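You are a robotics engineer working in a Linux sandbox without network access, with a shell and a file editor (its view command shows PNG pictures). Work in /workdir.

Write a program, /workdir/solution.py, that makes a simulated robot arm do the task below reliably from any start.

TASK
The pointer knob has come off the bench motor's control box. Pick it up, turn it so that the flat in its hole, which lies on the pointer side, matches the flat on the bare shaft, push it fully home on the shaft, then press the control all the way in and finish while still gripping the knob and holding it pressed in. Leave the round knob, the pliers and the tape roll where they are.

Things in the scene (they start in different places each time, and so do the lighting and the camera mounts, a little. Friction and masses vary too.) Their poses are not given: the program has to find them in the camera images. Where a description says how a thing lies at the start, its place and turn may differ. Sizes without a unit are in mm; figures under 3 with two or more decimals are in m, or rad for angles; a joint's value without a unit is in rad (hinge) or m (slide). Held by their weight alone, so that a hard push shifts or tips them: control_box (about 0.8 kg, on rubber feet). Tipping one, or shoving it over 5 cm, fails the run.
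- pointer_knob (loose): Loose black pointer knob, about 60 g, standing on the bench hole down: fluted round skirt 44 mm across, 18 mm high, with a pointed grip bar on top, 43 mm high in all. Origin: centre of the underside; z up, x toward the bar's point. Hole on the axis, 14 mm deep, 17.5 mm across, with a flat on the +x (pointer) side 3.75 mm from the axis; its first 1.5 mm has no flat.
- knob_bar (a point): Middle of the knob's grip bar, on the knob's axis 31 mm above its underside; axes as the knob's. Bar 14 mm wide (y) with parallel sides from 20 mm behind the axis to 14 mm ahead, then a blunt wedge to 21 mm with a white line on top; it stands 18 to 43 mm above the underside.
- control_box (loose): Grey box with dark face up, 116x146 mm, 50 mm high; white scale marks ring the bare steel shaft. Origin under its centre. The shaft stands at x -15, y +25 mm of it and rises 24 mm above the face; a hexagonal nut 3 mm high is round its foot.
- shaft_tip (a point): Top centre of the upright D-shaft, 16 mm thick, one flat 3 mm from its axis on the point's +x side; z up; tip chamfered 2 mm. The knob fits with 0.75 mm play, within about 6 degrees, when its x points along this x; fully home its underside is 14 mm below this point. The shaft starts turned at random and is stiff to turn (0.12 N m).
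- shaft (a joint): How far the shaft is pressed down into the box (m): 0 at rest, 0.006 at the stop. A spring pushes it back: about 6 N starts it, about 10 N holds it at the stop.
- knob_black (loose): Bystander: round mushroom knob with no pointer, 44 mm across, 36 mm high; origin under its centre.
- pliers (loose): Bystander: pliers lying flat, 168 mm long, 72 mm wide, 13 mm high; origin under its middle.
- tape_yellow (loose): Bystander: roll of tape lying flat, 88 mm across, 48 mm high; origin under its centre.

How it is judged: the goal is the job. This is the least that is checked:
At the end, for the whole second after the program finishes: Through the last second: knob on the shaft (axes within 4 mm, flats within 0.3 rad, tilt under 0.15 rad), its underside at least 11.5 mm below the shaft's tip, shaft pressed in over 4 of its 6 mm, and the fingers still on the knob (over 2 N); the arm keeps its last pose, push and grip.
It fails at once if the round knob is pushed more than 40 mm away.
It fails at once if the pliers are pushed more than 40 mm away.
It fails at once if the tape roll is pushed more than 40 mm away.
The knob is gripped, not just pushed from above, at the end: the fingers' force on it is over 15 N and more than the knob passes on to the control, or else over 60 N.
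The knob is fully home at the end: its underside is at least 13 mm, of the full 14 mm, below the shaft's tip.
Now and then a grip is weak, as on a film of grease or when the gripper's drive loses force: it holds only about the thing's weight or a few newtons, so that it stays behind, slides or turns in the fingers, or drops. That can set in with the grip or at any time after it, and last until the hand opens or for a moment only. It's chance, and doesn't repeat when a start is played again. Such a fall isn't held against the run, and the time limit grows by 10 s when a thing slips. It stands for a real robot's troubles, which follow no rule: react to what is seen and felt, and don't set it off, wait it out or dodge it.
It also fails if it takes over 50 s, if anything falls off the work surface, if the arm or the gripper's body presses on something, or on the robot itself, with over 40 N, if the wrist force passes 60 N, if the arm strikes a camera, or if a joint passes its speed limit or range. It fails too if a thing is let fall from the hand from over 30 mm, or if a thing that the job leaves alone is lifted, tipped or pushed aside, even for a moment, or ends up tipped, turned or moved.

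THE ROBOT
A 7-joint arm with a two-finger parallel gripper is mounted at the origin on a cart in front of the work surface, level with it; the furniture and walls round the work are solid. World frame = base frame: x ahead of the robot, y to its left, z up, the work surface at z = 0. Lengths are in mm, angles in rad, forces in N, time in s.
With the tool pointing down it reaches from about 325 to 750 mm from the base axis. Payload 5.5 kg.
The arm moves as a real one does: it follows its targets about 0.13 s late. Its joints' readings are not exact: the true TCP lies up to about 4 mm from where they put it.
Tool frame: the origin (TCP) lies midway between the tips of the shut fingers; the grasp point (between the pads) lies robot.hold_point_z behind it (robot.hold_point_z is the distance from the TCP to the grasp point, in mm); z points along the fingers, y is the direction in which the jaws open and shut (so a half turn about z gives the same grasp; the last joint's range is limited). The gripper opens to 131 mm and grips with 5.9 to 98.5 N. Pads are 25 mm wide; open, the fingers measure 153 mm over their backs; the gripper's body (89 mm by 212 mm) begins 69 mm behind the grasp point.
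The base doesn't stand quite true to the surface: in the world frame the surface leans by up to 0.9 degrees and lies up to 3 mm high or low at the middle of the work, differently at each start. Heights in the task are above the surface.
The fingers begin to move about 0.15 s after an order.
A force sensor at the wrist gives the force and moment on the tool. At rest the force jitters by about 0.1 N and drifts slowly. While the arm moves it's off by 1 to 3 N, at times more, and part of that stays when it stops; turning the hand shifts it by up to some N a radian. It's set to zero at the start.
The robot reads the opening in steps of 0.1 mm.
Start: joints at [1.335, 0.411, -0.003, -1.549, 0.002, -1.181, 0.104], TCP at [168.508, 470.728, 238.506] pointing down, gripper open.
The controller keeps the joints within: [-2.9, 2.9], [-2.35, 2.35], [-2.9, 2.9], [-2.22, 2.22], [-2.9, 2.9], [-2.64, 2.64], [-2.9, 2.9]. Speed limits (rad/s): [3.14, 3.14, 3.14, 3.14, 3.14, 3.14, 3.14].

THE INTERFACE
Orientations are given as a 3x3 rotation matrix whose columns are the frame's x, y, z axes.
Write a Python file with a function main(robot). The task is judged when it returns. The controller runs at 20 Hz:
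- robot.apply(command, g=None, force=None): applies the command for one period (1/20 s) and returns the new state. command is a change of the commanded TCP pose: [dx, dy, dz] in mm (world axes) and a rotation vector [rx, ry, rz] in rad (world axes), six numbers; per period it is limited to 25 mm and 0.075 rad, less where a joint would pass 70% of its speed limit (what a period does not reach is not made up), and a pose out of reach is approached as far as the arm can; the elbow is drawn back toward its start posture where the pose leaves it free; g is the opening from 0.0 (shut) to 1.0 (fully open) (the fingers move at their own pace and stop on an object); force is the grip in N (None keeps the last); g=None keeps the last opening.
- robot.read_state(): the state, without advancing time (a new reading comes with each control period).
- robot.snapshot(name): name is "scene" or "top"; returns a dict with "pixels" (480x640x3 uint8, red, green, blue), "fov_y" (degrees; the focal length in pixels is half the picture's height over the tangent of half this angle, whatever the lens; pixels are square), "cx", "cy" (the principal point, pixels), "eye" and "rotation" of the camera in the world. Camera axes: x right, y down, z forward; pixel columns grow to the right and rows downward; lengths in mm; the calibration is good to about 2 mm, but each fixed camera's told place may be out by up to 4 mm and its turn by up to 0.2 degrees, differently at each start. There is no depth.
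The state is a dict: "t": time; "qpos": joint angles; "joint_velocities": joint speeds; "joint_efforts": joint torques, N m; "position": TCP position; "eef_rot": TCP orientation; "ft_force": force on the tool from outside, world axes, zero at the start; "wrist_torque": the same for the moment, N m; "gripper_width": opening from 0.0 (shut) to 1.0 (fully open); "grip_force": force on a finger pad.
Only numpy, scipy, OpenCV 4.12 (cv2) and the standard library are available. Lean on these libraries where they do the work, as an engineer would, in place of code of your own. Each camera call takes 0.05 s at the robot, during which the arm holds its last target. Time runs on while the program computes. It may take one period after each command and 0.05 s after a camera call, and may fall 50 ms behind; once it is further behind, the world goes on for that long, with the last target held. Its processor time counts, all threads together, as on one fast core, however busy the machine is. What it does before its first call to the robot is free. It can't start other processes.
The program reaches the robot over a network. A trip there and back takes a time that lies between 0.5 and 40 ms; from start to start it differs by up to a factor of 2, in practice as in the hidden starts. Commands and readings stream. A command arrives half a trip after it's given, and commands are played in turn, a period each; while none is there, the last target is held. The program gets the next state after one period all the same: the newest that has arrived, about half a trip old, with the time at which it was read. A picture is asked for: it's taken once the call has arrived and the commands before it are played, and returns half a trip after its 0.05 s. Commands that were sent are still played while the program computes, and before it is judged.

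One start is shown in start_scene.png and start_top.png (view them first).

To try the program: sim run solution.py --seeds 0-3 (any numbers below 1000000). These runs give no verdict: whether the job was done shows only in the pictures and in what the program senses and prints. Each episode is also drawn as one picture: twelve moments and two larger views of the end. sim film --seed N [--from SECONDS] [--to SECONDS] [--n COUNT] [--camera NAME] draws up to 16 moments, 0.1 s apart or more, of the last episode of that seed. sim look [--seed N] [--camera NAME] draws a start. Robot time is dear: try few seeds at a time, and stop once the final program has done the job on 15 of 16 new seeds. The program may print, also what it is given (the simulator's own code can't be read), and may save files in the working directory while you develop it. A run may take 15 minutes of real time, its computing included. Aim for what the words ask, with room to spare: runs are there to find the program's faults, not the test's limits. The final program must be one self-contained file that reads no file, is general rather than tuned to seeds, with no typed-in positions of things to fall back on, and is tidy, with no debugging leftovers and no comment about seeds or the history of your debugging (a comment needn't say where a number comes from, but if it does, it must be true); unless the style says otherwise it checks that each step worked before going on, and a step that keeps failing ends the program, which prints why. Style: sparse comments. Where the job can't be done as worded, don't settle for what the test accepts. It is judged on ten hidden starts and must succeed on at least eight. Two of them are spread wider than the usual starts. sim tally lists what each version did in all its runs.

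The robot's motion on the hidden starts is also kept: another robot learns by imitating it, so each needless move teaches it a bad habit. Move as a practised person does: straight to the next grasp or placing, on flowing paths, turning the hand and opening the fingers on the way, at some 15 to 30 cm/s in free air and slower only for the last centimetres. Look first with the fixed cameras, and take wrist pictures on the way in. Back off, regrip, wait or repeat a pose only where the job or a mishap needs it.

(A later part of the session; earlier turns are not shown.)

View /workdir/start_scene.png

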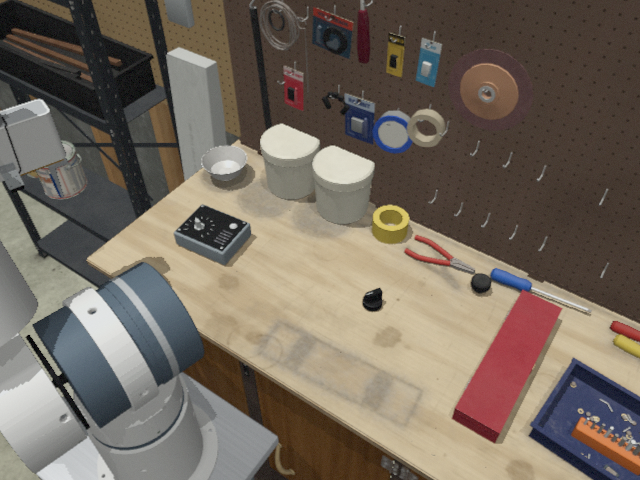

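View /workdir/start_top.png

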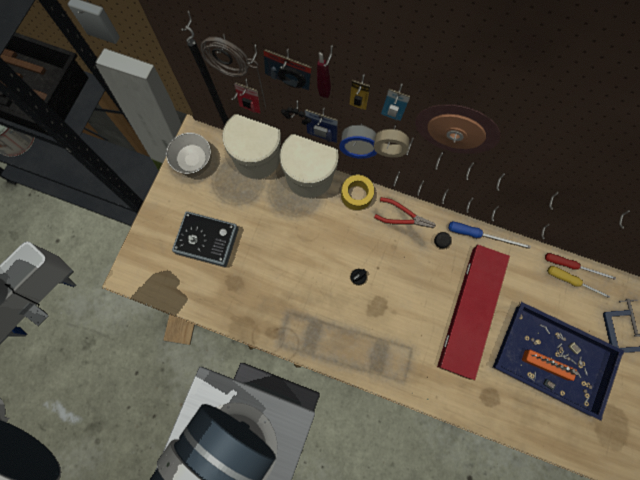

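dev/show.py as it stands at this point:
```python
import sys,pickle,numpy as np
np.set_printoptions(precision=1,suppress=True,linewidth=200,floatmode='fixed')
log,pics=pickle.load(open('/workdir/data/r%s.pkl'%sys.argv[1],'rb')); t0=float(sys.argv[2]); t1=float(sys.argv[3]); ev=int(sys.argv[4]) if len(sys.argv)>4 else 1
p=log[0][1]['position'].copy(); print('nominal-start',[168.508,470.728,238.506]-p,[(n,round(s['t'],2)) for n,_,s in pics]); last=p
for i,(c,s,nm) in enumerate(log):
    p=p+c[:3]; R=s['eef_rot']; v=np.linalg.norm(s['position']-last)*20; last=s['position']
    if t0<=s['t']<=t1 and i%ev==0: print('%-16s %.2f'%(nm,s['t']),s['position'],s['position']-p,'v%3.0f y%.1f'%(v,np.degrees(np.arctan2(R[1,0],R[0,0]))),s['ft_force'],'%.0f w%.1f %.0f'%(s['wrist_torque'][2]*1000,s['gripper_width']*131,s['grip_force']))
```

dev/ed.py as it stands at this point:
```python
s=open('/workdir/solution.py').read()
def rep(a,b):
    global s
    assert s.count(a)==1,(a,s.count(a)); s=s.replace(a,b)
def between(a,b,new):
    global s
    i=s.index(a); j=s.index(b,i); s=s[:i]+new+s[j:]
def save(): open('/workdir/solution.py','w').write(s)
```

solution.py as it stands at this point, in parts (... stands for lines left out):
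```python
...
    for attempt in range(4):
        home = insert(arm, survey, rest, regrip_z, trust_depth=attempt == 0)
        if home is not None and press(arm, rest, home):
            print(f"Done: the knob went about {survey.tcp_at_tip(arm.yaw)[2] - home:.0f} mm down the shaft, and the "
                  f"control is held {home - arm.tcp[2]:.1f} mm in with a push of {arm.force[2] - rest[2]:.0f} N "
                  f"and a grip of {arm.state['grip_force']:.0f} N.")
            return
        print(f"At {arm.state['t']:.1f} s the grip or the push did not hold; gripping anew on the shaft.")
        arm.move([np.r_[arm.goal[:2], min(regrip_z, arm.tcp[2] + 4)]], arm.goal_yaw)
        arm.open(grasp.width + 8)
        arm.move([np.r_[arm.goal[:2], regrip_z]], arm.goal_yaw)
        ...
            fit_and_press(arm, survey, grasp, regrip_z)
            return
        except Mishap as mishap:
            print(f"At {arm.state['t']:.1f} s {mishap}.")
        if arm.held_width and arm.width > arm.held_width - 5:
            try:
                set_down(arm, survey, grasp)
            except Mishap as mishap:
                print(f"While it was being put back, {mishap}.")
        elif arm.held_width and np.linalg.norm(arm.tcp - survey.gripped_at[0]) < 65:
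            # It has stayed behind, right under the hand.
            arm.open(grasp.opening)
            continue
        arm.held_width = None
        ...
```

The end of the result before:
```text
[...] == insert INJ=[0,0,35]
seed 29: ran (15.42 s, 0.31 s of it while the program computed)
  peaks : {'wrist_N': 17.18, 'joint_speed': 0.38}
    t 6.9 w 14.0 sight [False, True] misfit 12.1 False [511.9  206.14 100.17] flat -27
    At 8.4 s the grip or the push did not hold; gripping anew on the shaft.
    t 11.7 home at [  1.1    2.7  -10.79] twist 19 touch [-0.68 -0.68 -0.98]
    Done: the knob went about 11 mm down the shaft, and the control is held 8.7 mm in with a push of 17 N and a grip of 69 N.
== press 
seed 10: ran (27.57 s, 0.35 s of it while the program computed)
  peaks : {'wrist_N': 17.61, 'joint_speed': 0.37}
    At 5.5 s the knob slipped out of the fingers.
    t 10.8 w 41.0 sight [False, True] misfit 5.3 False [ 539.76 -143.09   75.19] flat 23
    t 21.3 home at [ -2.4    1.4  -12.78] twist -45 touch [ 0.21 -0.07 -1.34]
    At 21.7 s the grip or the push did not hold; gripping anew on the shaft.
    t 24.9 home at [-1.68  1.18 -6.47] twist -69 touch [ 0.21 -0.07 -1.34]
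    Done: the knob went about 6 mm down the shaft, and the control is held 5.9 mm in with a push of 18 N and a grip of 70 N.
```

```bash
cd /workdir; python3 dev/show.py 10 4.4 8.4 2 | cut -c5-130; python3 dev/show.py 10 11.8 21.5 3 | cut -c12-130;  python3 dev/show.py 28 10.3 15.2 2 | cut -c5-130; OMP_NUM_THREADS=1 sim film --seed 10 --from 4.6 --to 9 --n 16
```

```text
nal-start [ 1.1 -0.4  0.3] [('scene', 0.07), ('top', 0.14), ('scene', 5.08), ('scene', 8.45), ('scene', 10.83)]
<touch_down  4.49 [620.4 217.1   3.2] [ 1.1 -0.5  0.2] v  1 y-4.0 [-2.8 -0.2 10.3] 106 w67.9 5
<close       4.59 [620.4 217.1   3.3] [ 1.1 -0.5 -2.8] v  1 y-4.0 [-1.9 -0.9  6.0] 100 w67.9 3
<close       4.69 [621.0 217.5   4.7] [ 1.7 -0.1 -1.3] v 26 y-4.0 [-0.3 -0.5 -0.4] 0 w67.9 0
<close       4.79 [622.0 217.8   6.4] [2.7 0.2 0.4] v  9 y-4.0 [ 0.1  0.4 -0.2] -10 w60.1 0
<close       4.89 [621.2 217.4   6.3] [ 1.9 -0.2  0.3] v  7 y-4.0 [0.1 0.0 0.5] -9 w40.9 70
<close       4.99 [621.1 217.4   6.3] [ 1.8 -0.2  0.3] v  0 y-4.0 [0.4 0.4 0.6] -18 w40.5 70
<move        5.17 [620.4 217.3   6.1] [ 1.1 -0.3 -1.3] v  7 y-4.0 [-0.1  0.2 -0.4] -8 w42.5 4
<move        5.28 [620.0 217.1   6.5] [ 0.7 -0.4 -6.5] v  9 y-4.0 [ 0.3  0.1 -1.1] -7 w42.5 4
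<move        5.38 [619.5 216.9   9.7] [  0.4   0.2 -15.5] v 42 y-4.0 [ 0.9  0.5 -1.6] -6 w42.4 4
<move        5.47 [619.0 216.5  18.3] [  0.4   2.2 -25.8] v103 y-4.0 [ 0.8 -0.1 -1.7] -2 w42.3 3
<open        5.58 [618.1 214.8  33.7] [  0.1   3.0 -21.9] v171 y-4.1 [ 0.1  1.3 -0.8] -17 w14.0 3
<open        5.67 [620.2 211.9  52.8] [ 2.1  0.1 -2.8] v191 y-4.3 [ 0.4 -0.0  2.5] -7 w5.8 0
<open        5.78 [620.4 210.6  57.6] [ 2.3 -1.1  2.0] v 19 y-4.3 [ 0.5 -0.1  0.1] -8 w10.9 0
<open        5.88 [619.4 211.8  56.7] [1.3 0.0 1.1] v 12 y-4.2 [ 0.2  0.8 -0.8] 4 w32.1 0
<open        5.97 [619.9 211.9  56.7] [1.9 0.2 1.2] v  8 y-4.1 [ 0.4  0.6 -0.4] 12 w55.3 0
<open        6.08 [620.4 211.9  56.7] [2.3 0.2 1.1] v 10 y-4.2 [0.5 0.7 0.0] 1 w66.5 0
<move        6.17 [619.6 211.6  55.8] [ 1.5 -0.6  1.1] v 20 y-4.2 [ 0.3 -0.3 -0.5] -1 w67.8 0
<move        6.28 [619.0 211.4  55.2] [ 0.6 -2.1  4.9] v  3 y-4.2 [ 0.6  0.3 -0.1] -12 w67.9 0
<move        6.38 [619.4 212.1  54.7] [ 0.6 -3.4 13.8] v 17 y-4.2 [ 0.1 -0.1 -0.9] -14 w67.9 0
<move        6.47 [622.6 214.5  50.9] [ 3.4 -2.4 21.6] v 71 y-4.2 [ 1.0 -0.2  2.0] -3 w67.9 0
<move        6.58 [621.5 215.0  38.0] [ 2.2 -2.4 18.3] v141 y-4.2 [-0.3  0.2 -1.1] 6 w67.9 0
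<move        6.67 [620.0 215.6  24.9] [ 0.7 -1.9 11.5] v123 y-4.2 [ 0.8 -0.6 -1.3] -3 w67.9 0
<move        6.78 [619.9 215.9  16.4] [ 0.5 -1.7  5.8] v 72 y-4.1 [ 0.2 -0.3 -0.4] -8 w67.9 0
<move        6.88 [620.1 216.6  12.2] [ 0.8 -1.0  2.4] v 34 y-4.1 [ 0.5  0.3 -0.1] -7 w67.9 0
<settle      6.97 [620.4 217.2  10.8] [ 1.0 -0.4  1.0] v 11 y-4.0 [ 0.2  0.1 -0.2] -3 w67.9 0
<touch_down  7.08 [620.5 217.9  10.6] [1.2 0.3 1.8] v  7 y-4.0 [ 0.7  0.3 -0.2] -1 w67.9 0
<touch_down  7.17 [620.3 218.5  10.1] [1.0 0.9 2.3] v  8 y-3.9 [ 0.4  0.1 -0.4] 4 w67.9 0
<touch_down  7.28 [620.4 218.5   9.2] [1.1 0.9 2.3] v 14 y-3.9 [ 0.5 -0.3  0.0] 5 w67.9 0
<touch_down  7.38 [620.3 217.7   7.8] [1.0 0.1 1.9] v 14 y-4.0 [0.2 0.3 0.1] -3 w67.9 0
<touch_down  7.47 [620.4 217.4   6.7] [ 1.1 -0.2  1.8] v 11 y-4.0 [0.2 0.6 0.2] 0 w67.9 0
<touch_down  7.58 [620.4 217.3   5.7] [ 1.1 -0.3  1.8] v 10 y-4.0 [-0.2  0.3 -0.0] -5 w67.9 0
<touch_down  7.67 [620.5 217.3   4.6] [ 1.1 -0.3  1.8] v 10 y-4.0 [0.5 0.1 0.2] -11 w67.9 0
<touch_down  7.78 [620.5 217.2   3.6] [ 1.1 -0.4  1.8] v 10 y-4.0 [0.7 0.0 0.3] 7 w67.9 0
<touch_down  7.88 [620.5 217.2   3.2] [ 1.2 -0.4  0.3] v  1 y-4.0 [-2.2 -0.1  8.2] 78 w67.9 4
<close       7.97 [620.5 217.2   3.2] [ 1.2 -0.4 -2.8] v  0 y-4.0 [-3.9 -0.5 12.4] 87 w67.9 6
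<close       8.07 [620.5 217.2   3.2] [ 1.2 -0.4 -2.8] v  0 y-4.0 [-3.9 -0.6 13.1] 97 w67.9 7
<close       8.18 [621.0 218.2   3.2] [ 1.7  0.6 -2.8] v 15 y-4.0 [ 0.5  2.2 11.7] 3 w60.1 6
<close       8.28 [621.3 218.0   3.2] [ 2.0  0.4 -2.8] v  4 y-4.0 [ 0.3  2.0 11.3] -5 w40.9 71
<close       8.38 [621.3 218.0   3.2] [ 2.0  0.4 -2.8] v  0 y-4.0 [-0.0  2.3 13.2] 12 w40.6 71
rt [ 1.1 -0.4  0.3] [('scene', 0.07), ('top', 0.14), ('scene', 5.08), ('scene', 8.45), ('scene', 10.83)]
      11.83 [ 539.8 -142.0   88.7] [1.2 0.7 6.0] v 67 y-87.4 [ 0.4  0.3 -0.8] -7 w40.6 70
ch    11.98 [ 540.0 -142.3   83.5] [1.4 0.4 3.7] v 23 y-87.3 [ 1.2  0.0 -0.9] -26 w40.6 70
      12.13 [ 540.2 -142.8   80.6] [ 1.6 -0.1  4.1] v 22 y-87.4 [ 1.3  0.0 -0.9] -23 w40.6 70
      12.28 [ 540.0 -143.0   77.0] [ 1.3 -0.3  3.8] v 24 y-87.5 [ 1.1 -0.9 -0.8] -0 w40.6 70
      12.43 [ 540.0 -143.2   73.8] [ 1.3 -0.5  4.0] v 17 y-87.5 [0.2 0.0 5.4] -5 w40.6 70
      12.58 [ 540.0 -143.1   70.9] [ 2.7 -0.6  0.8] v 20 y-86.1 [0.6 0.6 7.3] -28 w40.6 70
      12.73 [ 538.8 -142.9   67.4] [ 1.3  0.9 -2.8] v  5 y-79.6 [ 3.1  1.9 11.5] -37 w40.6 70
      12.88 [ 538.4 -143.7   67.6] [ 0.3  0.3 -2.8] v  7 y-74.7 [ 2.3  2.1 12.0] -19 w40.6 70
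      13.03 [ 538.5 -144.0   67.6] [-0.9  0.2 -2.9] v  2 y-73.9 [ 0.5  3.0 12.9] -15 w40.6 70
      13.18 [ 539.1 -144.6   68.7] [-0.0 -0.7 -1.9] v 20 y-77.8 [-1.2  1.2  8.0] 6 w40.6 70
      13.33 [ 539.6 -145.0   69.7] [-0.7 -1.6 -1.0] v  1 y-85.4 [-0.1 -0.3  7.0] 2 w40.6 70
      13.48 [ 540.0 -144.7   69.5] [-0.5 -1.6 -1.2] v  7 y-94.2 [-0.8 -1.1  7.9] -7 w40.6 70
      13.63 [ 540.2 -144.2   69.2] [-0.7 -2.1 -1.5] v  2 y-102.2 [-1.7 -1.4  8.4] 5 w40.6 70
      13.78 [ 540.1 -143.5   69.1] [-0.2 -1.3 -1.6] v  3 y-107.6 [-1.9 -1.9  7.6] -1 w40.6 70
      13.93 [ 540.0 -143.6   69.1] [ 0.0 -1.1 -1.6] v  1 y-109.5 [-1.5 -1.2  7.7] -22 w40.6 70
      14.08 [ 539.8 -143.5   67.7] [ 0.3 -1.0 -3.0] v 20 y-107.5 [ 0.8 -1.4  7.7] -41 w40.6 70
      14.23 [ 540.0 -143.2   67.4] [ 0.7 -2.4 -3.3] v  3 y-101.5 [ 2.6 -0.6  7.4] -38 w40.6 70
      14.38 [ 539.9 -142.3   67.7] [ 1.9 -2.8 -3.0] v  8 y-92.9 [ 1.1 -0.9  8.2] -31 w40.6 70
      14.53 [ 538.9 -141.8   68.0] [ 2.0 -2.3 -2.7] v  7 y-82.8 [ 2.2 -3.2  8.3] -28 w40.6 70
      14.68 [ 538.3 -141.9   68.4] [ 1.1 -1.9 -2.3] v  3 y-72.7 [ 3.9 -2.6  7.5] -46 w40.6 70
      14.83 [ 538.4 -142.1   68.3] [ 1.5 -1.7 -2.4] v  2 y-64.1 [ 3.2 -2.2  7.1] -29 w40.6 70
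      14.98 [ 538.4 -142.3   68.2] [ 1.8 -1.5 -2.4] v  3 y-57.9 [ 3.5 -1.9  7.7] -30 w40.6 70
      15.13 [ 538.2 -142.5   68.3] [ 1.3 -1.5 -2.4] v  2 y-55.0 [ 4.3 -1.4  7.7] -21 w40.6 70
      15.28 [ 538.2 -142.5   68.3] [ 0.9 -1.3 -2.3] v  2 y-55.2 [ 4.1 -1.3  7.5] -15 w40.6 70
      15.43 [ 538.4 -142.8   70.2] [ 1.5 -1.1 -0.4] v 10 y-59.5 [ 0.2 -0.5  7.8] 14 w40.6 70
      15.58 [ 537.9 -143.0   70.0] [ 2.3  0.0 -0.6] v  5 y-67.0 [ 1.5 -0.6  7.9] 7 w40.6 70
      15.73 [ 537.1 -143.7   69.9] [ 2.2  1.2 -0.7] v  8 y-77.0 [0.2 0.8 8.3] 2 w40.6 70
      15.88 [ 536.1 -145.1   69.6] [ 0.7  1.5 -0.9] v 13 y-88.4 [1.5 0.9 7.3] 3 w40.6 70
      16.03 [ 535.8 -146.1   69.2] [-0.2  1.4 -1.4] v  7 y-100.3 [1.0 2.9 8.4] -6 w40.6 70
      16.18 [ 536.2 -146.7   68.9] [-0.1  0.9 -1.7] v  2 y-111.6 [-0.3  2.2  9.1] 4 w40.6 70
      16.33 [ 535.9 -146.8   68.7] [-0.2  0.4 -1.9] v  3 y-121.2 [-0.6  3.6  8.7] -12 w40.6 70
      16.48 [ 535.6 -146.4   68.6] [-0.1  0.2 -2.0] v  3 y-128.5 [-1.4  3.5  8.5] 1 w40.6 70
      16.63 [ 535.6 -146.0   68.7] [ 0.2 -0.0 -1.9] v  3 y-132.2 [-1.7  3.1  9.0] 7 w40.6 70
      16.78 [ 535.4 -146.0   68.3] [ 0.5 -0.5 -2.3] v  7 y-132.4 [0.1 3.2 9.5] -26 w40.6 70
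      16.93 [ 535.8 -145.8   68.0] [ 0.5 -0.3 -2.9] v  3 y-128.7 [ 1.4  1.7 14.0] -37 w40.6 70
      17.08 [ 536.2 -145.6   68.0] [-0.9  0.4 -3.1] v  4 y-122.2 [ 2.3  2.2 10.9] -25 w40.6 70
      17.23 [ 537.3 -145.9   68.0] [-1.7 -0.2 -3.2] v  9 y-113.5 [ 0.9  2.6 11.9] -29 w40.6 70
      17.38 [ 538.8 -145.7   68.0] [-0.1 -0.4 -3.4] v  9 y-103.1 [ 1.1  2.0 11.8] -32 w40.6 70
      17.53 [ 539.4 -145.5   68.2] [-1.2 -1.2 -3.2] v  5 y-91.9 [1.8 2.1 8.8] -30 w40.6 70
      17.68 [ 540.5 -145.0   68.3] [-1.4 -2.1 -3.1] v  9 y-80.6 [-1.1  0.7  8.1] -23 w40.6 70
      17.83 [ 541.5 -143.9   68.4] [-0.9 -2.9 -3.1] v 10 y-69.8 [0.9 0.9 9.6] -19 w40.6 70
      17.98 [ 541.9 -142.6   68.5] [-0.3 -3.4 -3.0] v  9 y-60.3 [ 1.9 -1.6  8.8] 1 w40.6 70
      18.13 [ 541.7 -141.4   68.6] [-0.2 -3.3 -2.9] v  7 y-52.4 [ 0.4 -2.9  8.7] -2 w40.6 70
      18.28 [ 541.2 -140.8   68.7] [-0.4 -2.2 -2.7] v  3 y-46.7 [-0.3 -3.6  8.7] -13 w40.6 70
      18.43 [ 541.1 -140.8   68.7] [-0.4 -1.7 -2.8] v  1 y-43.3 [-0.5 -1.7  9.0] -14 w40.6 70
      18.58 [ 541.1 -140.9   68.7] [ 0.2 -2.0 -2.8] v  1 y-42.1 [-0.4 -2.1  7.9] 4 w40.6 70
      18.73 [ 540.7 -140.9   69.5] [-0.2 -1.6 -1.9] v 11 y-43.3 [ 1.9 -2.2  6.3] 14 w40.6 70
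      18.88 [ 541.0 -141.2   71.2] [ 1.4 -3.1 -0.0] v  2 y-47.1 [ 0.5 -1.0  6.1] 11 w40.6 70
      19.03 [ 540.2 -140.8   71.2] [ 1.2 -2.8  0.2] v  7 y-52.8 [ 3.1 -3.7  5.9] 18 w40.6 70
      19.18 [ 540.2 -140.9   71.0] [ 1.0 -2.3  0.1] v  5 y-60.2 [ 0.5 -3.8  5.7] 19 w40.6 70
      19.33 [ 540.3 -141.2   70.4] [ 1.1 -2.0 -0.3] v  4 y-68.9 [ 0.6 -3.4  6.3] 12 w40.6 70
      19.48 [ 539.8 -141.7   70.0] [ 0.7 -1.9 -0.6] v  6 y-78.4 [ 0.3 -3.5  8.4] 19 w40.6 70
      19.63 [ 539.5 -141.8   69.8] [ 1.2 -2.0 -0.9] v  3 y-88.2 [-0.8 -2.5  7.3] -2 w40.6 70
      19.78 [ 539.0 -141.9   69.6] [ 2.0 -2.3 -1.0] v  4 y-97.8 [-0.2 -2.1  7.0] -9 w40.6 70
      19.93 [ 538.9 -141.6   69.8] [ 2.5 -1.8 -0.9] v  9 y-106.9 [ 3.0 -3.4  6.5] -19 w40.6 70
      20.08 [ 538.6 -141.6   69.8] [ 1.9 -1.1 -0.7] v  2 y-115.0 [ 2.7 -3.0  4.9] -21 w40.6 70
      20.23 [ 538.4 -141.7   69.4] [ 2.2 -1.0 -0.6] v  4 y-121.9 [ 1.9 -1.2  6.8] -27 w40.6 70
      20.38 [ 537.7 -141.5   68.2] [ 0.3 -0.1 -0.6] v 19 y-127.2 [ 5.3 -1.8  0.2] -86 w40.6 70
      20.53 [ 537.6 -141.6   67.5] [0.5 0.1 3.1] v 10 y-129.8 [ 1.6 -0.0  4.5] -79 w40.6 70
      20.68 [ 537.5 -141.6   65.4] [2.3 0.7 1.9] v 18 y-131.4 [ 1.9 -0.6 -1.2] -71 w40.6 70
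      20.83 [ 537.7 -142.0   64.1] [2.5 0.1 3.1] v 13 y-132.9 [0.9 3.7 4.6] -89 w40.6 70
      20.98 [ 537.5 -141.9   61.4] [2.8 0.2 1.3] v 14 y-133.3 [3.2 2.7 5.7] -99 w40.6 70
      21.13 [ 537.4 -141.8   58.8] [ 2.2 -0.3 -1.1] v 17 y-132.7 [5.2 3.5 7.3] -148 w40.6 70
      21.28 [ 537.4 -141.7   57.5] [ 1.4 -0.7 -2.4] v  2 y-131.5 [4.9 2.1 8.0] -112 w40.6 70
      21.43 [ 537.2 -141.7   57.4] [ 1.1 -0.7 -1.1] v  1 y-134.3 [4.6 2.6 7.3] -60 w40.6 70
nal-start [2.1 3.8 5.8] [('scene', 0.06), ('top', 0.12), ('scene', 4.83), ('scene', 7.94)]
<press       10.39 [421.3 184.7  79.5] [1.8 3.7 6.0] v  1 y-5.7 [-1.0 -0.2  6.4] -13 w14.4 3
<move        10.49 [421.3 184.7  79.4] [1.8 3.7 5.2] v  1 y-5.7 [-1.5 -0.3  6.6] -6 w14.4 3
<move        10.59 [421.5 184.8  79.7] [2.0 3.8 3.8] v  6 y-5.8 [-2.3 -0.4  6.2] -8 w14.5 3
<move        10.69 [422.2 185.2  80.5] [2.7 4.2 3.1] v  8 y-5.8 [-1.0 -0.8  5.5] -14 w14.5 2
<move        10.79 [422.0 185.2  81.2] [2.5 4.2 3.5] v  6 y-5.8 [-0.2 -0.4  0.8] -14 w14.5 0
<open        10.89 [421.4 185.0  81.8] [1.9 4.0 4.1] v  9 y-5.7 [-0.2  0.0  0.7] -13 w14.5 0
<open        10.99 [421.4 184.9  82.3] [1.9 3.8 4.6] v  5 y-5.7 [-0.1 -0.2  0.8] -1 w17.1 0
<move        11.09 [421.5 184.9  82.8] [2.0 3.9 4.9] v  5 y-5.8 [-0.2 -0.4  0.8] -3 w21.5 0
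<move        11.19 [421.5 184.9  83.4] [2.0 3.9 3.4] v  6 y-5.8 [0.2 0.1 0.8] -12 w21.9 0
<move        11.29 [421.0 184.5  84.1] [1.5 3.5 0.4] v 11 y-5.8 [ 0.2 -0.2  0.5] -13 w22.0 0
<move        11.39 [420.4 184.2  86.2] [ 0.9  3.2 -0.5] v 31 y-5.8 [ 0.5 -0.0  0.6] -1 w22.0 0
<move        11.49 [421.3 184.6  90.4] [1.8 3.6 2.7] v 42 y-5.8 [ 0.3 -0.1  2.1] -6 w22.0 0
<close       11.59 [421.7 184.9  92.9] [2.2 3.9 5.1] v 18 y-5.8 [-0.4  0.2  1.4] -1 w22.0 0
<close       11.69 [421.5 184.8  93.4] [2.0 3.8 5.6] v  3 y-5.8 [-0.3  0.2  0.4] 0 w22.0 0
<close       11.79 [421.6 184.9  93.8] [2.1 3.9 6.0] v  5 y-5.8 [0.2 0.3 0.4] -12 w13.6 70
<insert      11.89 [421.7 185.0  94.1] [2.2 4.0 7.4] v  4 y-5.8 [-0.5  0.3  0.4] -2 w13.6 70
<insert      11.99 [421.7 185.0  94.3] [2.2 4.0 9.8] v  2 y-5.8 [-0.3  0.3  0.0] 1 w13.9 22
<insert      12.09 [422.1 185.1  93.8] [ 2.6  4.1 11.5] v 16 y-5.8 [-0.1  0.5  1.2] -10 w14.0 2
<move        12.19 [422.6 185.4  91.2] [3.1 4.3 9.7] v 27 y-5.8 [-1.1 -0.5  6.6] -2 w13.6 70
<move        12.29 [422.5 185.3  89.0] [3.0 4.3 5.8] v 17 y-5.7 [-0.8  0.4  6.9] -11 w13.6 70
<move        12.39 [422.5 185.3  89.2] [3.0 4.3 3.4] v  4 y-5.7 [-0.5  0.4  7.5] -4 w13.6 70
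<move        12.49 [422.5 185.3  89.8] [3.0 4.2 2.2] v  9 y-5.7 [0.2 0.3 7.1] -11 w13.6 70
<move        12.59 [422.4 185.2  90.5] [2.9 4.2 2.7] v  6 y-5.7 [1.1 0.9 6.2] -13 w13.6 70
<open        12.69 [422.3 185.1  91.0] [2.8 4.1 3.2] v  4 y-5.7 [0.8 0.9 6.0] -12 w13.6 70
<open        12.79 [421.8 184.9  91.1] [2.3 3.9 3.3] v  9 y-5.7 [0.3 0.7 1.5] -10 w16.3 0
<move        12.89 [420.7 184.4  91.1] [1.2 3.4 3.3] v  7 y-5.8 [-0.1  0.1  0.4] -4 w21.3 0
<move        12.99 [420.9 184.4  91.9] [1.4 3.4 4.1] v 12 y-5.8 [-0.0 -0.1  0.4] -24 w21.9 0
<move        13.09 [421.4 184.7  92.8] [1.9 3.7 5.0] v  8 y-5.8 [ 0.1 -0.4  0.6] -5 w22.0 0
<close       13.19 [421.5 184.8  93.2] [2.0 3.8 5.4] v  3 y-5.8 [-0.6  0.0  0.6] -15 w22.0 0
<close       13.29 [421.5 184.8  93.4] [2.0 3.8 5.6] v  2 y-5.8 [-0.4 -0.2  0.7] -16 w19.3 0
<close       13.39 [421.6 184.9  93.6] [2.1 3.9 5.8] v  1 y-5.8 [-0.2 -0.2  0.2] -14 w13.6 70
<insert      13.49 [421.6 184.9  93.8] [2.1 3.9 8.2] v  2 y-5.8 [-0.2 -0.0  0.3] -14 w13.6 70
<insert      13.59 [421.5 184.9  93.8] [ 2.0  3.9 10.4] v  1 y-5.8 [-0.3 -0.3  0.3] -8 w13.6 70
<insert      13.69 [422.0 185.1  93.1] [ 2.6  4.1 11.9] v 14 y-5.8 [-4.9 -1.7  5.8] -16 w13.6 70
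<insert      13.79 [422.1 185.2  90.7] [3.3 4.4 6.8] v 23 y-5.2 [-4.8 -1.8  7.0] -36 w13.6 70
<insert      13.89 [421.9 184.8  90.2] [3.6 4.3 6.4] v 14 y-1.9 [-3.3 -0.1  7.4] -28 w13.6 70
<insert      13.99 [421.8 184.9  89.7] [3.7 3.6 6.1] v  5 y2.6 [-1.3  0.0  9.0] 3 w13.6 70
<insert      14.09 [421.7 185.0  89.8] [4.8 4.3 6.2] v  3 y6.1 [-0.9 -0.8  8.2] -9 w13.6 70
<insert      14.19 [421.4 185.0  89.9] [4.5 5.6 6.3] v  3 y7.7 [1.3 0.2 7.2] 5 w13.6 70
<insert      14.29 [421.4 185.0  89.8] [3.5 6.4 6.3] v  3 y7.7 [0.9 1.2 7.5] 11 w13.6 70
<insert      14.39 [421.2 184.1  90.8] [2.5 5.5 7.3] v 19 y5.2 [-1.2  1.0  8.1] 9 w13.6 70
<insert      14.49 [421.7 183.8  91.1] [2.6 5.0 7.7] v  2 y0.8 [-4.4 -0.0  6.2] 16 w13.6 70
<insert      14.59 [421.8 184.0  90.8] [3.2 5.2 7.9] v  5 y-4.6 [-4.5  1.4  6.0] 18 w13.6 70
<insert      14.69 [421.7 184.0  90.4] [3.6 5.2 7.9] v  5 y-10.5 [-4.2  1.5  7.3] 12 w13.6 70
<insert      14.79 [421.6 184.1  90.1] [3.8 5.1 7.7] v  4 y-16.2 [-2.4  1.2  6.9] 2 w13.6 70
<insert      14.89 [421.6 184.3  89.9] [3.4 4.9 7.9] v  2 y-21.2 [-1.3  0.5  7.3] 79 w13.6 70
<insert      14.99 [421.7 184.4  89.7] [3.5 5.1 7.7] v  4 y-24.5 [-2.2  0.3  7.7] 113 w13.6 70
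<insert      15.09 [421.7 184.4  89.5] [3.7 5.0 7.6] v  4 y-24.5 [-2.0  1.1  9.1] 74 w13.6 70
<press       15.19 [421.7 184.4  88.3] [3.7 5.0 5.5] v 18 y-22.3 [-1.8  2.0  8.6] 19 w13.6 70
picture: /workdir/pics/part_0_10.png
```

View /workdir/pics/part_0_10.png

```bash
cd /workdir; python3 - <<'E'
import sys; sys.path.insert(0,'dev')
from ed import *
between('            print(f"Done:','            return\n        print(f"At {arm.state','''            depth = survey.tcp_at_tip(arm.yaw)[2] - home
            sign = "flats felt to engage" if attempt else f"about {depth:.0f} mm down the shaft"
            print(f"Done: the knob is home ({sign}) and the control is held {home - arm.tcp[2]:.1f} mm in, "
                  f"with a push of {arm.force[2] - rest[2]:.0f} N and a grip of {arm.state['grip_force']:.0f} N.")
''')
rep("""        elif arm.held_width and np.linalg.norm(arm.tcp - survey.gripped_at[0]) < 65:
            # It has stayed behind, right under the hand.
""","""        elif arm.held_width and not grasp.by_skirt and np.linalg.norm(arm.tcp - survey.gripped_at[0]) < 65:
            # It has stayed behind, right under the hand and square with the jaws.
""")
save()
E
sed -n '/^# -* the knob in the hand/,$p' solution.py
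```

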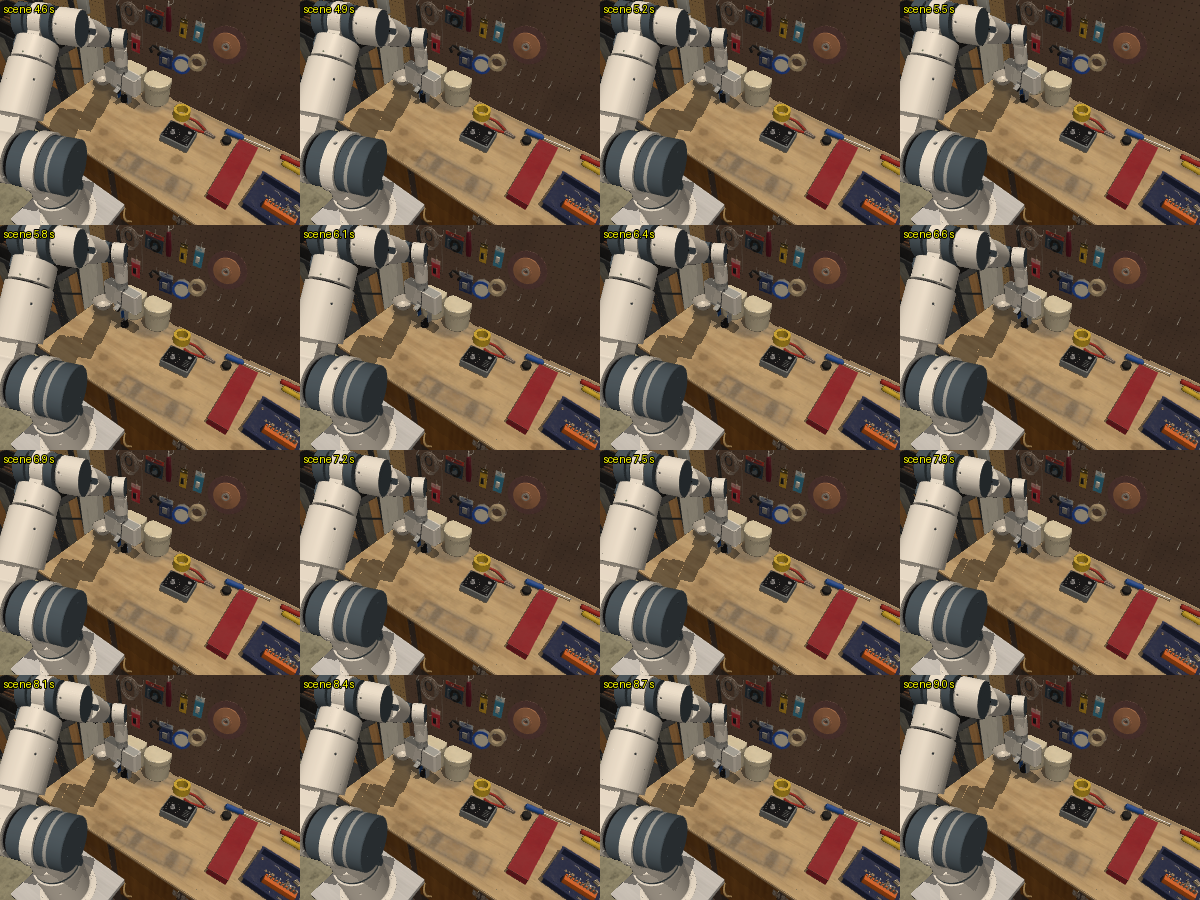

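```text
# ---------------------------------------------------------------- the knob in the hand

@dataclass
class Grasp:
    width: float
    opening: float
    height: float
    pick_yaw: float
    place_yaw: float

    by_skirt = property(lambda self: self.width > 20)


def skirt_edge(view, base, yaw, grasp):
    """Pixels and outward normals along the part of the skirt's outline that the hand leaves in view."""
    toward = azimuth(view.eye - base)
    rim = [base + SKIRT_R * heading(toward + a) for a in np.radians(np.arange(-90, 91, 6))]
    rise = np.arange(3.0, 15.0, 2.5)[:, None] * UP
    back = [base + SKIRT_R * heading(toward + a) + 15 * UP for a in np.radians(np.arange(96, 140, 6))]
    front = [base + SKIRT_R * heading(toward - a) + 15 * UP for a in np.radians(np.arange(138, 95, -6))]
    points = np.r_[front, rim[0] + rise[::-1], rim, rim[-1] + rise, back]
    pixels = view.project(points)
    normals = np.gradient(pixels, axis=0) @ [[0, 1], [-1, 0]]
    normals /= np.linalg.norm(normals, axis=1, keepdims=True)
    normals *= np.sign((normals * (pixels - pixels.mean(0))).sum())

    half = grasp.width / 2
    blocks = [(rect(-34, 34, -106, 106), 85, 190), (rect(-58, 0, -16, 16), 80, 100),
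              (rect(-12.5, 12.5, half, half + 10), 0, 80), (rect(-12.5, 12.5, -half - 10, -half), 0, 80)]
    seen = np.ones(len(points), bool)
    for outline, low, high in blocks:
        corners = np.concatenate([placed(outline, grasp.height + z, base, yaw) for z in (low, high)])
        hull = cv2.convexHull(view.project(corners).astype(np.float32))
        seen &= [cv2.pointPolygonTest(hull, tuple(p), True) < -2.0 for p in pixels]
    return pixels[seen], normals[seen]


def edge_strength(normals):
    return np.linalg.eigvalsh(normals.T @ normals)[0]


def sight_skirt(view, base, yaw, grasp):
    """Where the held knob's base is in the picture, and the root of that place's information."""
    pixels, normals = skirt_edge(view, base, yaw, grasp)
    if edge_strength(normals) < 2:
        return None

    def sample(at):
        return map_coordinates(view.gray, [at[..., 1], at[..., 0]], order=1, mode="nearest")

    shifts = np.mgrid[-9:9.1:0.5, -10:12.1:0.5].reshape(2, -1).T
    at = pixels + shifts[:, None]
    inside = np.maximum(sample(at - 1.2 * normals), sample(at - 2.5 * normals))
    contrast = np.clip(np.log((sample(at + 1.2 * normals) + 10) / (inside + 10)), 0, 0.6)
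    shift = shifts[contrast.mean(1).argmax()]

    across = np.linspace(-2, 2, 17)
    for _ in range(2):
        profile = sample((pixels + shift)[:, None] + across[:, None] * normals[:, None])
        dark, light = profile[:, :2].mean(1), profile[:, -2:].mean(1)
        good = (light > 1.25 * dark + 6) & (dark < 1.3 * np.percentile(dark, 30) + 10)
        if good.mean() < 0.6 or edge_strength(normals[good]) < 1.3:
            return None
        lit = np.clip((profile[good] - dark[good, None]) / (light - dark)[good, None], 0, 1)
        offset = (0.5 - lit.mean(1)) * 4.25
        shift = shift + least_squares(lambda s: normals[good] @ s - offset, np.zeros(2),
                                      loss="soft_l1", f_scale=0.3).x
    covariance = 0.5 ** 2 * np.linalg.inv(normals[good].T @ normals[good]) + 0.12 ** 2 * np.eye(2)
    return view.project(base) + shift, np.linalg.cholesky(np.linalg.inv(covariance)).T


class Survey:
    """Joint estimate of the bench, the knob, the shaft and the errors of cameras and arm."""
    SPREAD = dict(eye=[1.7] * 6, turn=[0.0013] * 6, lens=[0.25] * 4, bench=[1.8, 0.008, 0.008],
                  knob=[30] * 2, shaft=[30] * 2, arm=[2.2] * 3, arm_at_box=[1.3, 1.3, 1.0],
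                  seat=[0.5, 0.3, 0.3], slip=[3, 0, 8])

    def __init__(self, views, box, knob):
        self.views, self.box, self.knob = views, box, knob
        self.scale = np.concatenate(list(self.SPREAD.values()))
        self.cuts = np.cumsum([len(s) for s in self.SPREAD.values()])[:-1]
        self.x = np.zeros(len(self.scale))
        self.gripped_at, self.sightings, self.touch, self.slipped = None, [], None, False
        self.solve()

    def unpack(self, x):
        return dict(zip(self.SPREAD, np.split(x * self.scale, self.cuts)))

    def on_bench(self, u, xy, height):
        z = u["bench"] @ np.r_[1, xy - AREA.mean(0)]
        return np.r_[xy, z] + height * np.r_[-u["bench"][1:], 1]

    def knob_base(self, u):
        return self.on_bench(u, self.knob.base[:2] + u["knob"], 0)

    def on_shaft(self, u, height):
        return self.on_bench(u, self.box.foot[:2] + u["shaft"], height)

    def tcp_to_base(self, u, yaw, at_box):
        """From the TCP as read to the held knob's true base. The jaws centre the knob one way only."""
        tcp, grip_yaw = self.gripped_at
        lag = self.knob_base(u) - tcp - u["arm"]
        in_hand = np.array([lag @ heading(grip_yaw), 0, -lag[2]]) + u["seat"] + at_box * self.slipped * u["slip"]
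        return u["arm"] + at_box * u["arm_at_box"] + tool_rotation(yaw) @ in_hand

    def pixel(self, u, camera, p, at_box):
        own = slice(3 * camera, 3 * camera + 3)
        return (self.views[camera].project(p, u["eye"][own], u["turn"][own])
                + at_box * u["lens"][2 * camera:2 * camera + 2])

    def residual(self, x):
        u = self.unpack(x)
        parts = [x]
        for camera in (0, 1):
            parts.append((self.pixel(u, camera, self.knob_base(u), False) - self.knob.pixels[camera]) / 0.2)
            parts.append((self.pixel(u, camera, self.on_shaft(u, FACE_Z), True) - self.box.pixels[camera]) / 0.15)
        for tcp, yaw, at_box, pixel, weight in self.sightings:
            parts.append(weight @ (self.pixel(u, 0, tcp + self.tcp_to_base(u, yaw, at_box), at_box) - pixel))
        if self.touch:
            tcp, yaw = self.touch
            parts.append([(self.tcp_at_tip(yaw, u)[2] - tcp[2] - 0.7) / 0.9])
        return np.concatenate(parts)

    def solve(self):
        fit = least_squares(self.residual, self.x, method="lm", ftol=1e-2, max_nfev=100)
        self.x, self.misfit = fit.x, 2 * fit.cost
        self.u = self.unpack(self.x)

    def update(self):
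        """Solve again; what only a slip in the fingers can explain is put down to one."""
        before = self.misfit
        self.solve()
        if self.misfit > before + 20 and not self.slipped:
            self.slipped = True
            self.solve()

    def sight(self, view, tcp, yaw, grasp, at_box):
        found = sight_skirt(view, tcp + self.tcp_to_base(self.u, yaw, at_box), yaw, grasp)
        if found:
            self.sightings.append((tcp, yaw, at_box, *found))

    def tcp_at_tip(self, yaw, u=None):
        u = u or self.u
        return self.on_shaft(u, TIP_Z) - self.tcp_to_base(u, yaw, True)


# ---------------------------------------------------------------- the arm

class Arm:
    def __init__(self, robot):
        self.robot = robot
        self.state = robot.read_state()
        # The controller's target begins at the nominal start, which the first reading misses by a little.
        self.goal = START_TCP if np.linalg.norm(START_TCP - self.tcp) < 15 else self.tcp
        self.goal_rot = np.array(self.state["eef_rot"])
        self.goal_yaw = self.yaw
        self.held_width, self.weak_periods = None, 0

    tcp = property(lambda self: np.array(self.state["position"]))
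    yaw = property(lambda self: azimuth(self.state["eef_rot"][:, 0]))
    force = property(lambda self: np.array(self.state["ft_force"]))
    load = property(lambda self: np.r_[self.force, self.state["wrist_torque"][2]])
    firm = property(lambda self: self.weak_periods < 4)
    width = property(lambda self: self.state["gripper_width"] * FULL_OPEN)

    def view(self, name):
        """A picture, and the hand's place and yaw when it was taken."""
        before = self.tcp
        view = View(self.robot.snapshot(name))
        self.state = self.robot.read_state()
        return view, (before + self.tcp) / 2, self.yaw

    def step(self, goal=None, yaw=None, opening=None):
        goal = self.goal if goal is None else np.array(goal)
        yaw = self.goal_yaw if yaw is None else yaw
        rotation = tool_rotation(yaw)
        turn = Rotation.from_matrix(rotation @ self.goal_rot.T).as_rotvec()
        self.state = self.robot.apply(np.r_[goal - self.goal, turn],
                                      None if opening is None else opening / FULL_OPEN, GRIP_FORCE)
        self.goal, self.goal_rot, self.goal_yaw = goal, rotation, yaw
        self.weak_periods = 0 if self.state["grip_force"] > GRIP_FORCE / 2 else self.weak_periods + 1
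        if self.held_width and self.width < self.held_width - 5:
            raise Mishap("the knob slipped out of the fingers")

    def settle(self, speed):
        for _ in range(12):
            before = self.tcp
            self.step()
            if np.linalg.norm(self.tcp - before) < speed * DT:
                break

    def path(self, points, yaw, end_speed=0.0):
        """Poses, a period apart, along a spline guided by the points. The hand turns only up high."""
        points = np.array([self.goal, *points])
        k = min(2, len(points) - 1)
        knots = np.r_[np.zeros(k), np.linspace(0, 1, len(points) - k + 1), np.ones(k)]
        p = BSpline(knots, points, k)(np.linspace(0, 1, 200))
        ds = np.linalg.norm(np.diff(p, axis=0), axis=1) + 1e-6
        s = np.r_[0, np.cumsum(ds)]
        free = ds * (np.clip((p[1:, 2] + BODY_ABOVE_TCP - TUB_Z) / 30, 0, 1) + 1e-4)
        yaws = self.goal_yaw + (yaw - self.goal_yaw) * np.r_[0, np.cumsum(free)] / free.sum()
        wrist = np.abs(np.diff(np.unwrap(azimuth(p.T)) - yaws))
        middle = s[1:] - ds / 2
        speed = np.minimum(np.sqrt(2 * ACCEL * middle), np.sqrt(ACCEL * (s[-1] - middle) + end_speed ** 2))
        dt = np.max([ds / np.minimum(speed, SPEED), np.abs(np.diff(yaws)) / TURN_SPEED, wrist / 1.9], 0)
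        t = np.r_[0, np.cumsum(dt)]
        ticks = np.arange(-1, np.ceil(t[-1] / DT) + 3) * DT
        poses = np.column_stack([np.interp(ticks, t, c) for c in np.c_[p, yaws].T])
        poses[:, 2] -= end_speed * np.clip(ticks - t[-1], 0, None)
        return uniform_filter1d(poses, 5, axis=0, mode="nearest")

    def move(self, points, yaw, opening=None, end_speed=0.0):
        limit = np.linalg.norm(self.force) + 12
        for pose in self.path(points, yaw, end_speed):
            self.step(pose[:3], pose[3], opening)
            if np.linalg.norm(self.force) > limit:
                self.step(self.tcp + 5 * UP)
                raise Mishap("the hand bumped into something")

    def touch_down(self, lowest, speed):
        self.settle(20)
        rest = self.force[2]
        while self.force[2] - rest < 3.5 and self.tcp[2] > lowest:
            self.step(self.goal - speed * DT * UP)
        self.step(np.r_[self.goal[:2], self.tcp[2]])

    def close(self):
        for i in range(24):
            before = self.width
            self.step(opening=0.0)
            if i > 4 and abs(self.width - before) < 0.15:
                break

    def open(self, opening):
        self.held_width = None
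        for _ in range(20):
            self.step(opening=opening)
            if self.width > opening - 3:
                break


# ---------------------------------------------------------------- planning

HAND = np.concatenate([np.mgrid[-34:34.1:17, -106:106.1:10.6].reshape(2, -1).T, rect(-58, -45, -25, 25)])
FINGERS = np.array([[x, y] for x in (-12, 0, 12) for y in (-52, -42, 42, 52)], float)


def clearance(distance, outline, at, yaw):
    cells = (placed(outline, 0, at, yaw)[:, :2] - AREA[0]) / 4.0
    return map_coordinates(distance, cells.T[::-1], order=1, mode="nearest").min()


def choose_grasp(arm, views, room, box, knob):
    """By the bar if the wrist's range and the room beside the hand allow, else by the skirt."""
    clutter = clutter_map(views[1], knob)
    options = [(14.0, 42.0, 26.5, a) for a in (0, np.pi)]
    options += [(41.0, 68.0, 3.0, a) for a in np.radians(np.arange(0, 360, 10))]
    rated = []
    for width, opening, height, angle in options:
        pick_wrist = wrap(knob.yaw + angle - azimuth(knob.base))
        place_wrist = wrap(box.flat + angle - azimuth(box.foot))
        # A few degrees out of reach do no harm on the bar: closing squares the knob with the jaws.
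        pick = azimuth(knob.base) + np.clip(pick_wrist, -WRIST_RANGE, WRIST_RANGE)
        place = azimuth(box.foot) + place_wrist
        grasp = Grasp(width, opening, height, pick, place)
        if abs(place_wrist) > WRIST_RANGE - 0.35 or (grasp.by_skirt and abs(pick_wrist) > WRIST_RANGE):
            continue
        cost = 0.5 * abs(pick - arm.goal_yaw) + abs(place - pick)
        gap = clearance(room, HAND, knob.base, pick)
        if grasp.by_skirt:
            gap = min(gap, clearance(room, HAND, box.foot, place))
            cost += 10 + 0.6 * max(0, 10 - clearance(clutter, FINGERS, knob.base, pick))
            # Jaws in line with the camera would hide the skirt.
            cost += 2 * np.sin(place - azimuth(views[0].eye - box.foot)) ** 6
        if gap > 0:
            rated.append((cost + 3 * max(0, 12 - gap) + 0.05 * max(0, 30 - gap), grasp))
    if not rated:
        raise Failure("there is no room for the hand round the knob")
    return min(rated, key=lambda r: r[0])[1]


def waypoint(start, end):
    """A point on the way that keeps the hand well out from the base."""
    point = (start + 2 * end) / 3
    point[:2] *= max(1.0, 400 / np.linalg.norm(point[:2]))
    return point


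def choose_lookout(scene, box, knob, grasp):
    """The knob's pose on the way in, near the shaft, where its skirt shows against something light."""
    bench = np.median(scene.area_plan(scene.gray, 0.0, 8.0))
    murky = (scene.gray < 0.36 * bench).astype(np.uint8)
    corners = np.concatenate([placed(rect(-58, 58, -73, 73), z, box.centre, box.yaw) for z in (0, -FACE_Z)])
    cv2.fillConvexPoly(murky, cv2.convexHull(scene.project(corners).astype(np.int32)), 1)
    murky = cv2.dilate(murky, disc(5))
    back = heading(azimuth(knob.base - box.foot))
    unturned = grasp.pick_yaw - grasp.place_yaw
    options = [(short + rise + 80 * abs(turn) * (1 if 0 <= turn / (unturned + 1e-9) <= 1 else 3), short, rise, turn)
               for short in (0, 20, 40, 60, 90) for rise in (40, 55, 70, 85, 100) for turn in (0, -0.3, 0.3, -0.6, 0.6)]
    for _, short, rise, turn in sorted(options):
        base = np.r_[box.foot[:2], TIP_Z + rise] + short * back
        u, v = scene.project(placed(SKIRT, 0, base, 0)).astype(int).T
        yaw = grasp.place_yaw + turn
        if murky[v, u].any() or abs(yaw - azimuth(base)) > WRIST_RANGE:
            continue
        if edge_strength(skirt_edge(scene, base, yaw, grasp)[1]) > (2.5 if grasp.by_skirt else 9):
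            return base, yaw
    return np.r_[box.foot[:2], TIP_Z + 45], grasp.place_yaw


# ---------------------------------------------------------------- the job

def grip(arm, grasp):
    for _ in range(3):
        arm.close()
        on_skirt = not grasp.by_skirt and 25 < arm.width < 46
        if abs(arm.width - grasp.width) < 3 and arm.firm:
            arm.held_width = arm.width
            return
        if arm.width < grasp.width - 3:
            break
        arm.open(arm.width + 10)
        if on_skirt:
            arm.move([arm.goal + 5 * UP], arm.goal_yaw)
    raise Mishap(f"no firm grip on the knob, the fingers being {arm.width:.0f} mm apart")


def pick(arm, survey, grasp):
    base = survey.knob_base(survey.u)
    target = base + (9.0 if grasp.by_skirt else grasp.height) * UP
    route = [target]
    if np.linalg.norm((arm.goal - base)[:2]) > 30:
        over = np.r_[base[:2], 150.0]
        route = [waypoint(arm.goal, over), over, target]
    elif arm.goal[2] > target[2] + 20:
        route = [np.r_[base[:2], arm.goal[2] - 10], target]
    arm.move(route, grasp.pick_yaw, grasp.opening)
    if grasp.by_skirt:
        arm.touch_down(base[2] - 10, 10.0)
        arm.step(arm.goal + grasp.height * UP)
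    grip(arm, grasp)
    shot = arm.view("scene")
    survey.gripped_at = arm.tcp, arm.yaw
    return shot


def carry(arm, survey, grasp, lookout, shot_at_grip):
    base, yaw = lookout
    target = base + grasp.height * UP
    over = np.r_[arm.goal[:2], TIP_Z + 35 + grasp.height]
    arm.move([over, over + 0.45 * (target - over) + 10 * UP, target], yaw)
    survey.sight(*shot_at_grip, grasp, False)
    arm.settle(25)
    survey.sight(*arm.view("scene"), grasp, True)
    survey.update()


def spiral(t):
    angle = np.sqrt(60 * t)
    return 0.42 * angle * heading(angle)[:2]


def sweep(t):
    """A widening twist to and fro."""
    return min(0.2 + 0.15 * t, 0.8) * np.sin(2 * np.pi * (np.sqrt(1 + 1.6 * t) - 1))


def approach(arm, survey, grasp):
    """Bring the knob down toward the shaft's tip, without stopping. Returns the load read in free air."""
    start = survey.tcp_at_tip(grasp.place_yaw) + (16 if survey.slipped else 9) * UP
    # The arm wanders for a moment after a bend, so the last stretch is straight.
    over = np.r_[start[:2], max(start[2] + 24, arm.goal[2] - 12)]
    arm.move([over, start + 14 * UP, start], grasp.place_yaw, end_speed=FEED)
    loads = [arm.load]
    for _ in range(4):
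        arm.step(arm.goal - FEED * DT * UP)
        loads.append(arm.load)
    return np.median(loads, 0)


def insert(arm, survey, rest, regrip_z, trust_depth):
    """Feed the knob over the shaft, feeling for the fit. Returns the TCP's height at which it is home.

    While the knob is held up, the shaft's spring keeps a light push on it and snaps in once the fit is found.
    Home is known by the depth or, failing that, by the flats resisting a twist. None means a weak grip.
    """
    yaw = arm.goal_yaw
    tip_z = survey.tcp_at_tip(yaw)[2]
    aim = centre = arm.goal[:2]
    give, z, twist = np.zeros(2), arm.goal[2], 0.0
    last_z = onset = arm.tcp[2]
    circled, swept, slid, blocked, keyed = 0.0, 0.0, 0.0, False, False
    deadline = arm.state["t"] + 10
    while arm.state["t"] < deadline:
        if not arm.firm and (blocked or z < regrip_z):
            return None
        *sideways, push, torque = arm.load - rest
        side = np.linalg.norm(sideways)
        give = give + 1.5 * DT * np.array(sideways) * np.clip(side - 1.2, 0, 6) / (side + 1e-6)
        keyed = keyed or abs(torque) > 0.09
        if keyed:
            twist += 6 * DT * (torque - np.clip(torque, -0.03, 0.03))

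        # Going down against a drag is the knob sliding up in a slippery grip, not the shaft going in.
        if 1.0 < push - 0.6 * side < 3.5:
            slid = np.clip(slid + last_z - arm.tcp[2], 0, 8.5)
        last_z = arm.tcp[2]
        if push < 4.5:
            onset = last_z
        depth = tip_z - last_z

        if push < (3.0 if blocked else 4.0):
            if depth > HOLE_DEPTH + 16:
                raise Mishap("the knob missed the shaft")
            if blocked and side > 2:
                give = give + (arm.tcp - arm.goal)[:2]
            blocked = False
            z -= FEED * DT
        else:
            if not blocked:
                blocked, z = True, last_z - 3
                if trust_depth and survey.touch is None and depth < 6:
                    survey.touch = arm.tcp, arm.yaw
                    survey.update()
                    *aim, tip_z = survey.tcp_at_tip(yaw)
            deep = trust_depth and max(tip_z - onset, tip_z - last_z - 3.5) - slid > HOLE_DEPTH - 3.5
            if (deep or keyed) and push > (7.0 if swept else 4.5) and side < 4 and abs(torque) < 0.07:
                return min(onset - 0.5, last_z + 5)
            z += DT * (np.clip(0.4 * (push - 10), 0, 5) + np.clip(3 * (push - 7.5), -8, 0))
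            gap = np.linalg.norm(aim - centre)
            if gap > 0.5 and not (keyed or deep):
                centre = centre + (aim - centre) * min(1, 8 * DT / gap)
            elif not (keyed or deep):
                # A side load means the tip has found the hole's mouth, and only the flats are left to match.
                circled += DT if side < 2.5 else 0
                swept += DT
                twist = sweep(swept)
        wrist = np.clip(yaw + twist - azimuth(centre), -WRIST_RANGE, WRIST_RANGE)
        arm.step(np.r_[centre + spiral(circled) + give, z], azimuth(centre) + wrist)
    if keyed and blocked:
        return min(onset, last_z + 5)
    raise Mishap("the knob would not go on the shaft")


def press(arm, rest, home):
    """Push the control to its stop. Returns whether it gave as far as it should and push and grip hold."""
    short_of_stop = home - TRAVEL + 1.4
    z, steady, last_z = max(arm.goal[2], short_of_stop), 0, np.inf
    deadline = arm.state["t"] + 5
    while steady < 7 and arm.firm and arm.state["t"] < deadline and home - arm.tcp[2] < TRAVEL + 3.5:
        push = arm.force[2] - rest[2]
        sinking, last_z = last_z - arm.tcp[2] > 6 * DT, arm.tcp[2]
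        if z > short_of_stop and push < 11:
            z = max(z - 14 * DT, short_of_stop)
        elif not sinking:
            # The stop is very stiff, so the last of the travel is crept through.
            z -= DT * np.clip(0.35 * (np.clip(push, 18, 26) - push), -5, 3)
        arm.step(np.r_[arm.goal[:2], z])
        steady = steady + 1 if 14 < push < 32 else 0
    return steady == 7 and arm.weak_periods == 0 and home - arm.tcp[2] > TRAVEL - 2.5


def fit_and_press(arm, survey, grasp, regrip_z):
    rest = approach(arm, survey, grasp)
    for attempt in range(4):
        home = insert(arm, survey, rest, regrip_z, trust_depth=attempt == 0)
        if home is not None and press(arm, rest, home):
            depth = survey.tcp_at_tip(arm.yaw)[2] - home
            sign = "flats felt to engage" if attempt else f"about {depth:.0f} mm down the shaft"
            print(f"Done: the knob is home ({sign}) and the control is held {home - arm.tcp[2]:.1f} mm in, "
                  f"with a push of {arm.force[2] - rest[2]:.0f} N and a grip of {arm.state['grip_force']:.0f} N.")
            return
        print(f"At {arm.state['t']:.1f} s the grip or the push did not hold; gripping anew on the shaft.")
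        arm.move([np.r_[arm.goal[:2], min(regrip_z, arm.tcp[2] + 4)]], arm.goal_yaw)
        arm.open(grasp.width + 8)
        arm.move([np.r_[arm.goal[:2], regrip_z]], arm.goal_yaw)
        grip(arm, grasp)
    raise Failure("the control will not stay pressed in")


def set_down(arm, survey, grasp):
    tcp, _ = survey.gripped_at
    high = TIP_Z + 45 + grasp.height
    here = arm.tcp
    arm.move([here + 25 * UP, np.r_[here[:2], max(high, here[2] + 40)], np.r_[tcp[:2], high], tcp + 18 * UP],
             grasp.pick_yaw)
    arm.touch_down(tcp[2] - 8, 15.0)
    arm.open(grasp.opening)


def stand_aside(arm, grasp, places):
    """Take the arm out of the cameras' way to the places."""
    aside = 450 * heading(min(max(map(azimuth, places)) + 0.65, azimuth(START_TCP))) + 220 * UP
    yaw = arm.goal_yaw + azimuth(aside) - azimuth(arm.goal)
    over = np.r_[arm.goal[:2], 190]
    arm.move([over, waypoint(over, aside), aside], yaw, grasp.opening)
    arm.settle(50)


def look(arm, box=None):
    views = [arm.view(name)[0] for name in CAMERAS]
    box = box or find_box(views)
    knob = find_knob(views, box)
    if knob is None:
        raise Failure("the pointer knob is not to be seen standing on the bench")
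    return views, box, knob


def run(arm):
    views, box, knob = look(arm)
    room, backdrop = room_map(views), views[0]
    grasp = choose_grasp(arm, views, room, box, knob)
    for _ in range(5):
        survey = Survey(views, box, knob)
        lookout = choose_lookout(backdrop, box, knob, grasp)
        at_box = False
        try:
            shot = pick(arm, survey, grasp)
            # At this height the fingers can take the knob whether it stands on the tip or is home.
            regrip_z = survey.tcp_at_tip(grasp.place_yaw)[2] - HOLE_DEPTH / 2
            carry(arm, survey, grasp, lookout, shot)
            at_box = True
            fit_and_press(arm, survey, grasp, regrip_z)
            return
        except Mishap as mishap:
            print(f"At {arm.state['t']:.1f} s {mishap}.")
        if arm.held_width and arm.width > arm.held_width - 5:
            try:
                set_down(arm, survey, grasp)
            except Mishap as mishap:
                print(f"While it was being put back, {mishap}.")
        elif arm.held_width and not grasp.by_skirt and np.linalg.norm(arm.tcp - survey.gripped_at[0]) < 65:
            # It has stayed behind, right under the hand and square with the jaws.
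            arm.open(grasp.opening)
            continue
        arm.held_width = None
        stand_aside(arm, grasp, [arm.goal, box.foot] if at_box else [arm.goal])
        views, box, knob = look(arm, None if at_box else box)
        grasp = choose_grasp(arm, views, room, box, knob)
    raise Failure("five tries have gone wrong")


def main(robot):
    try:
        run(Arm(robot))
    except (Failure, Mishap) as failure:
        print(f"Stopped: {failure}.")
```

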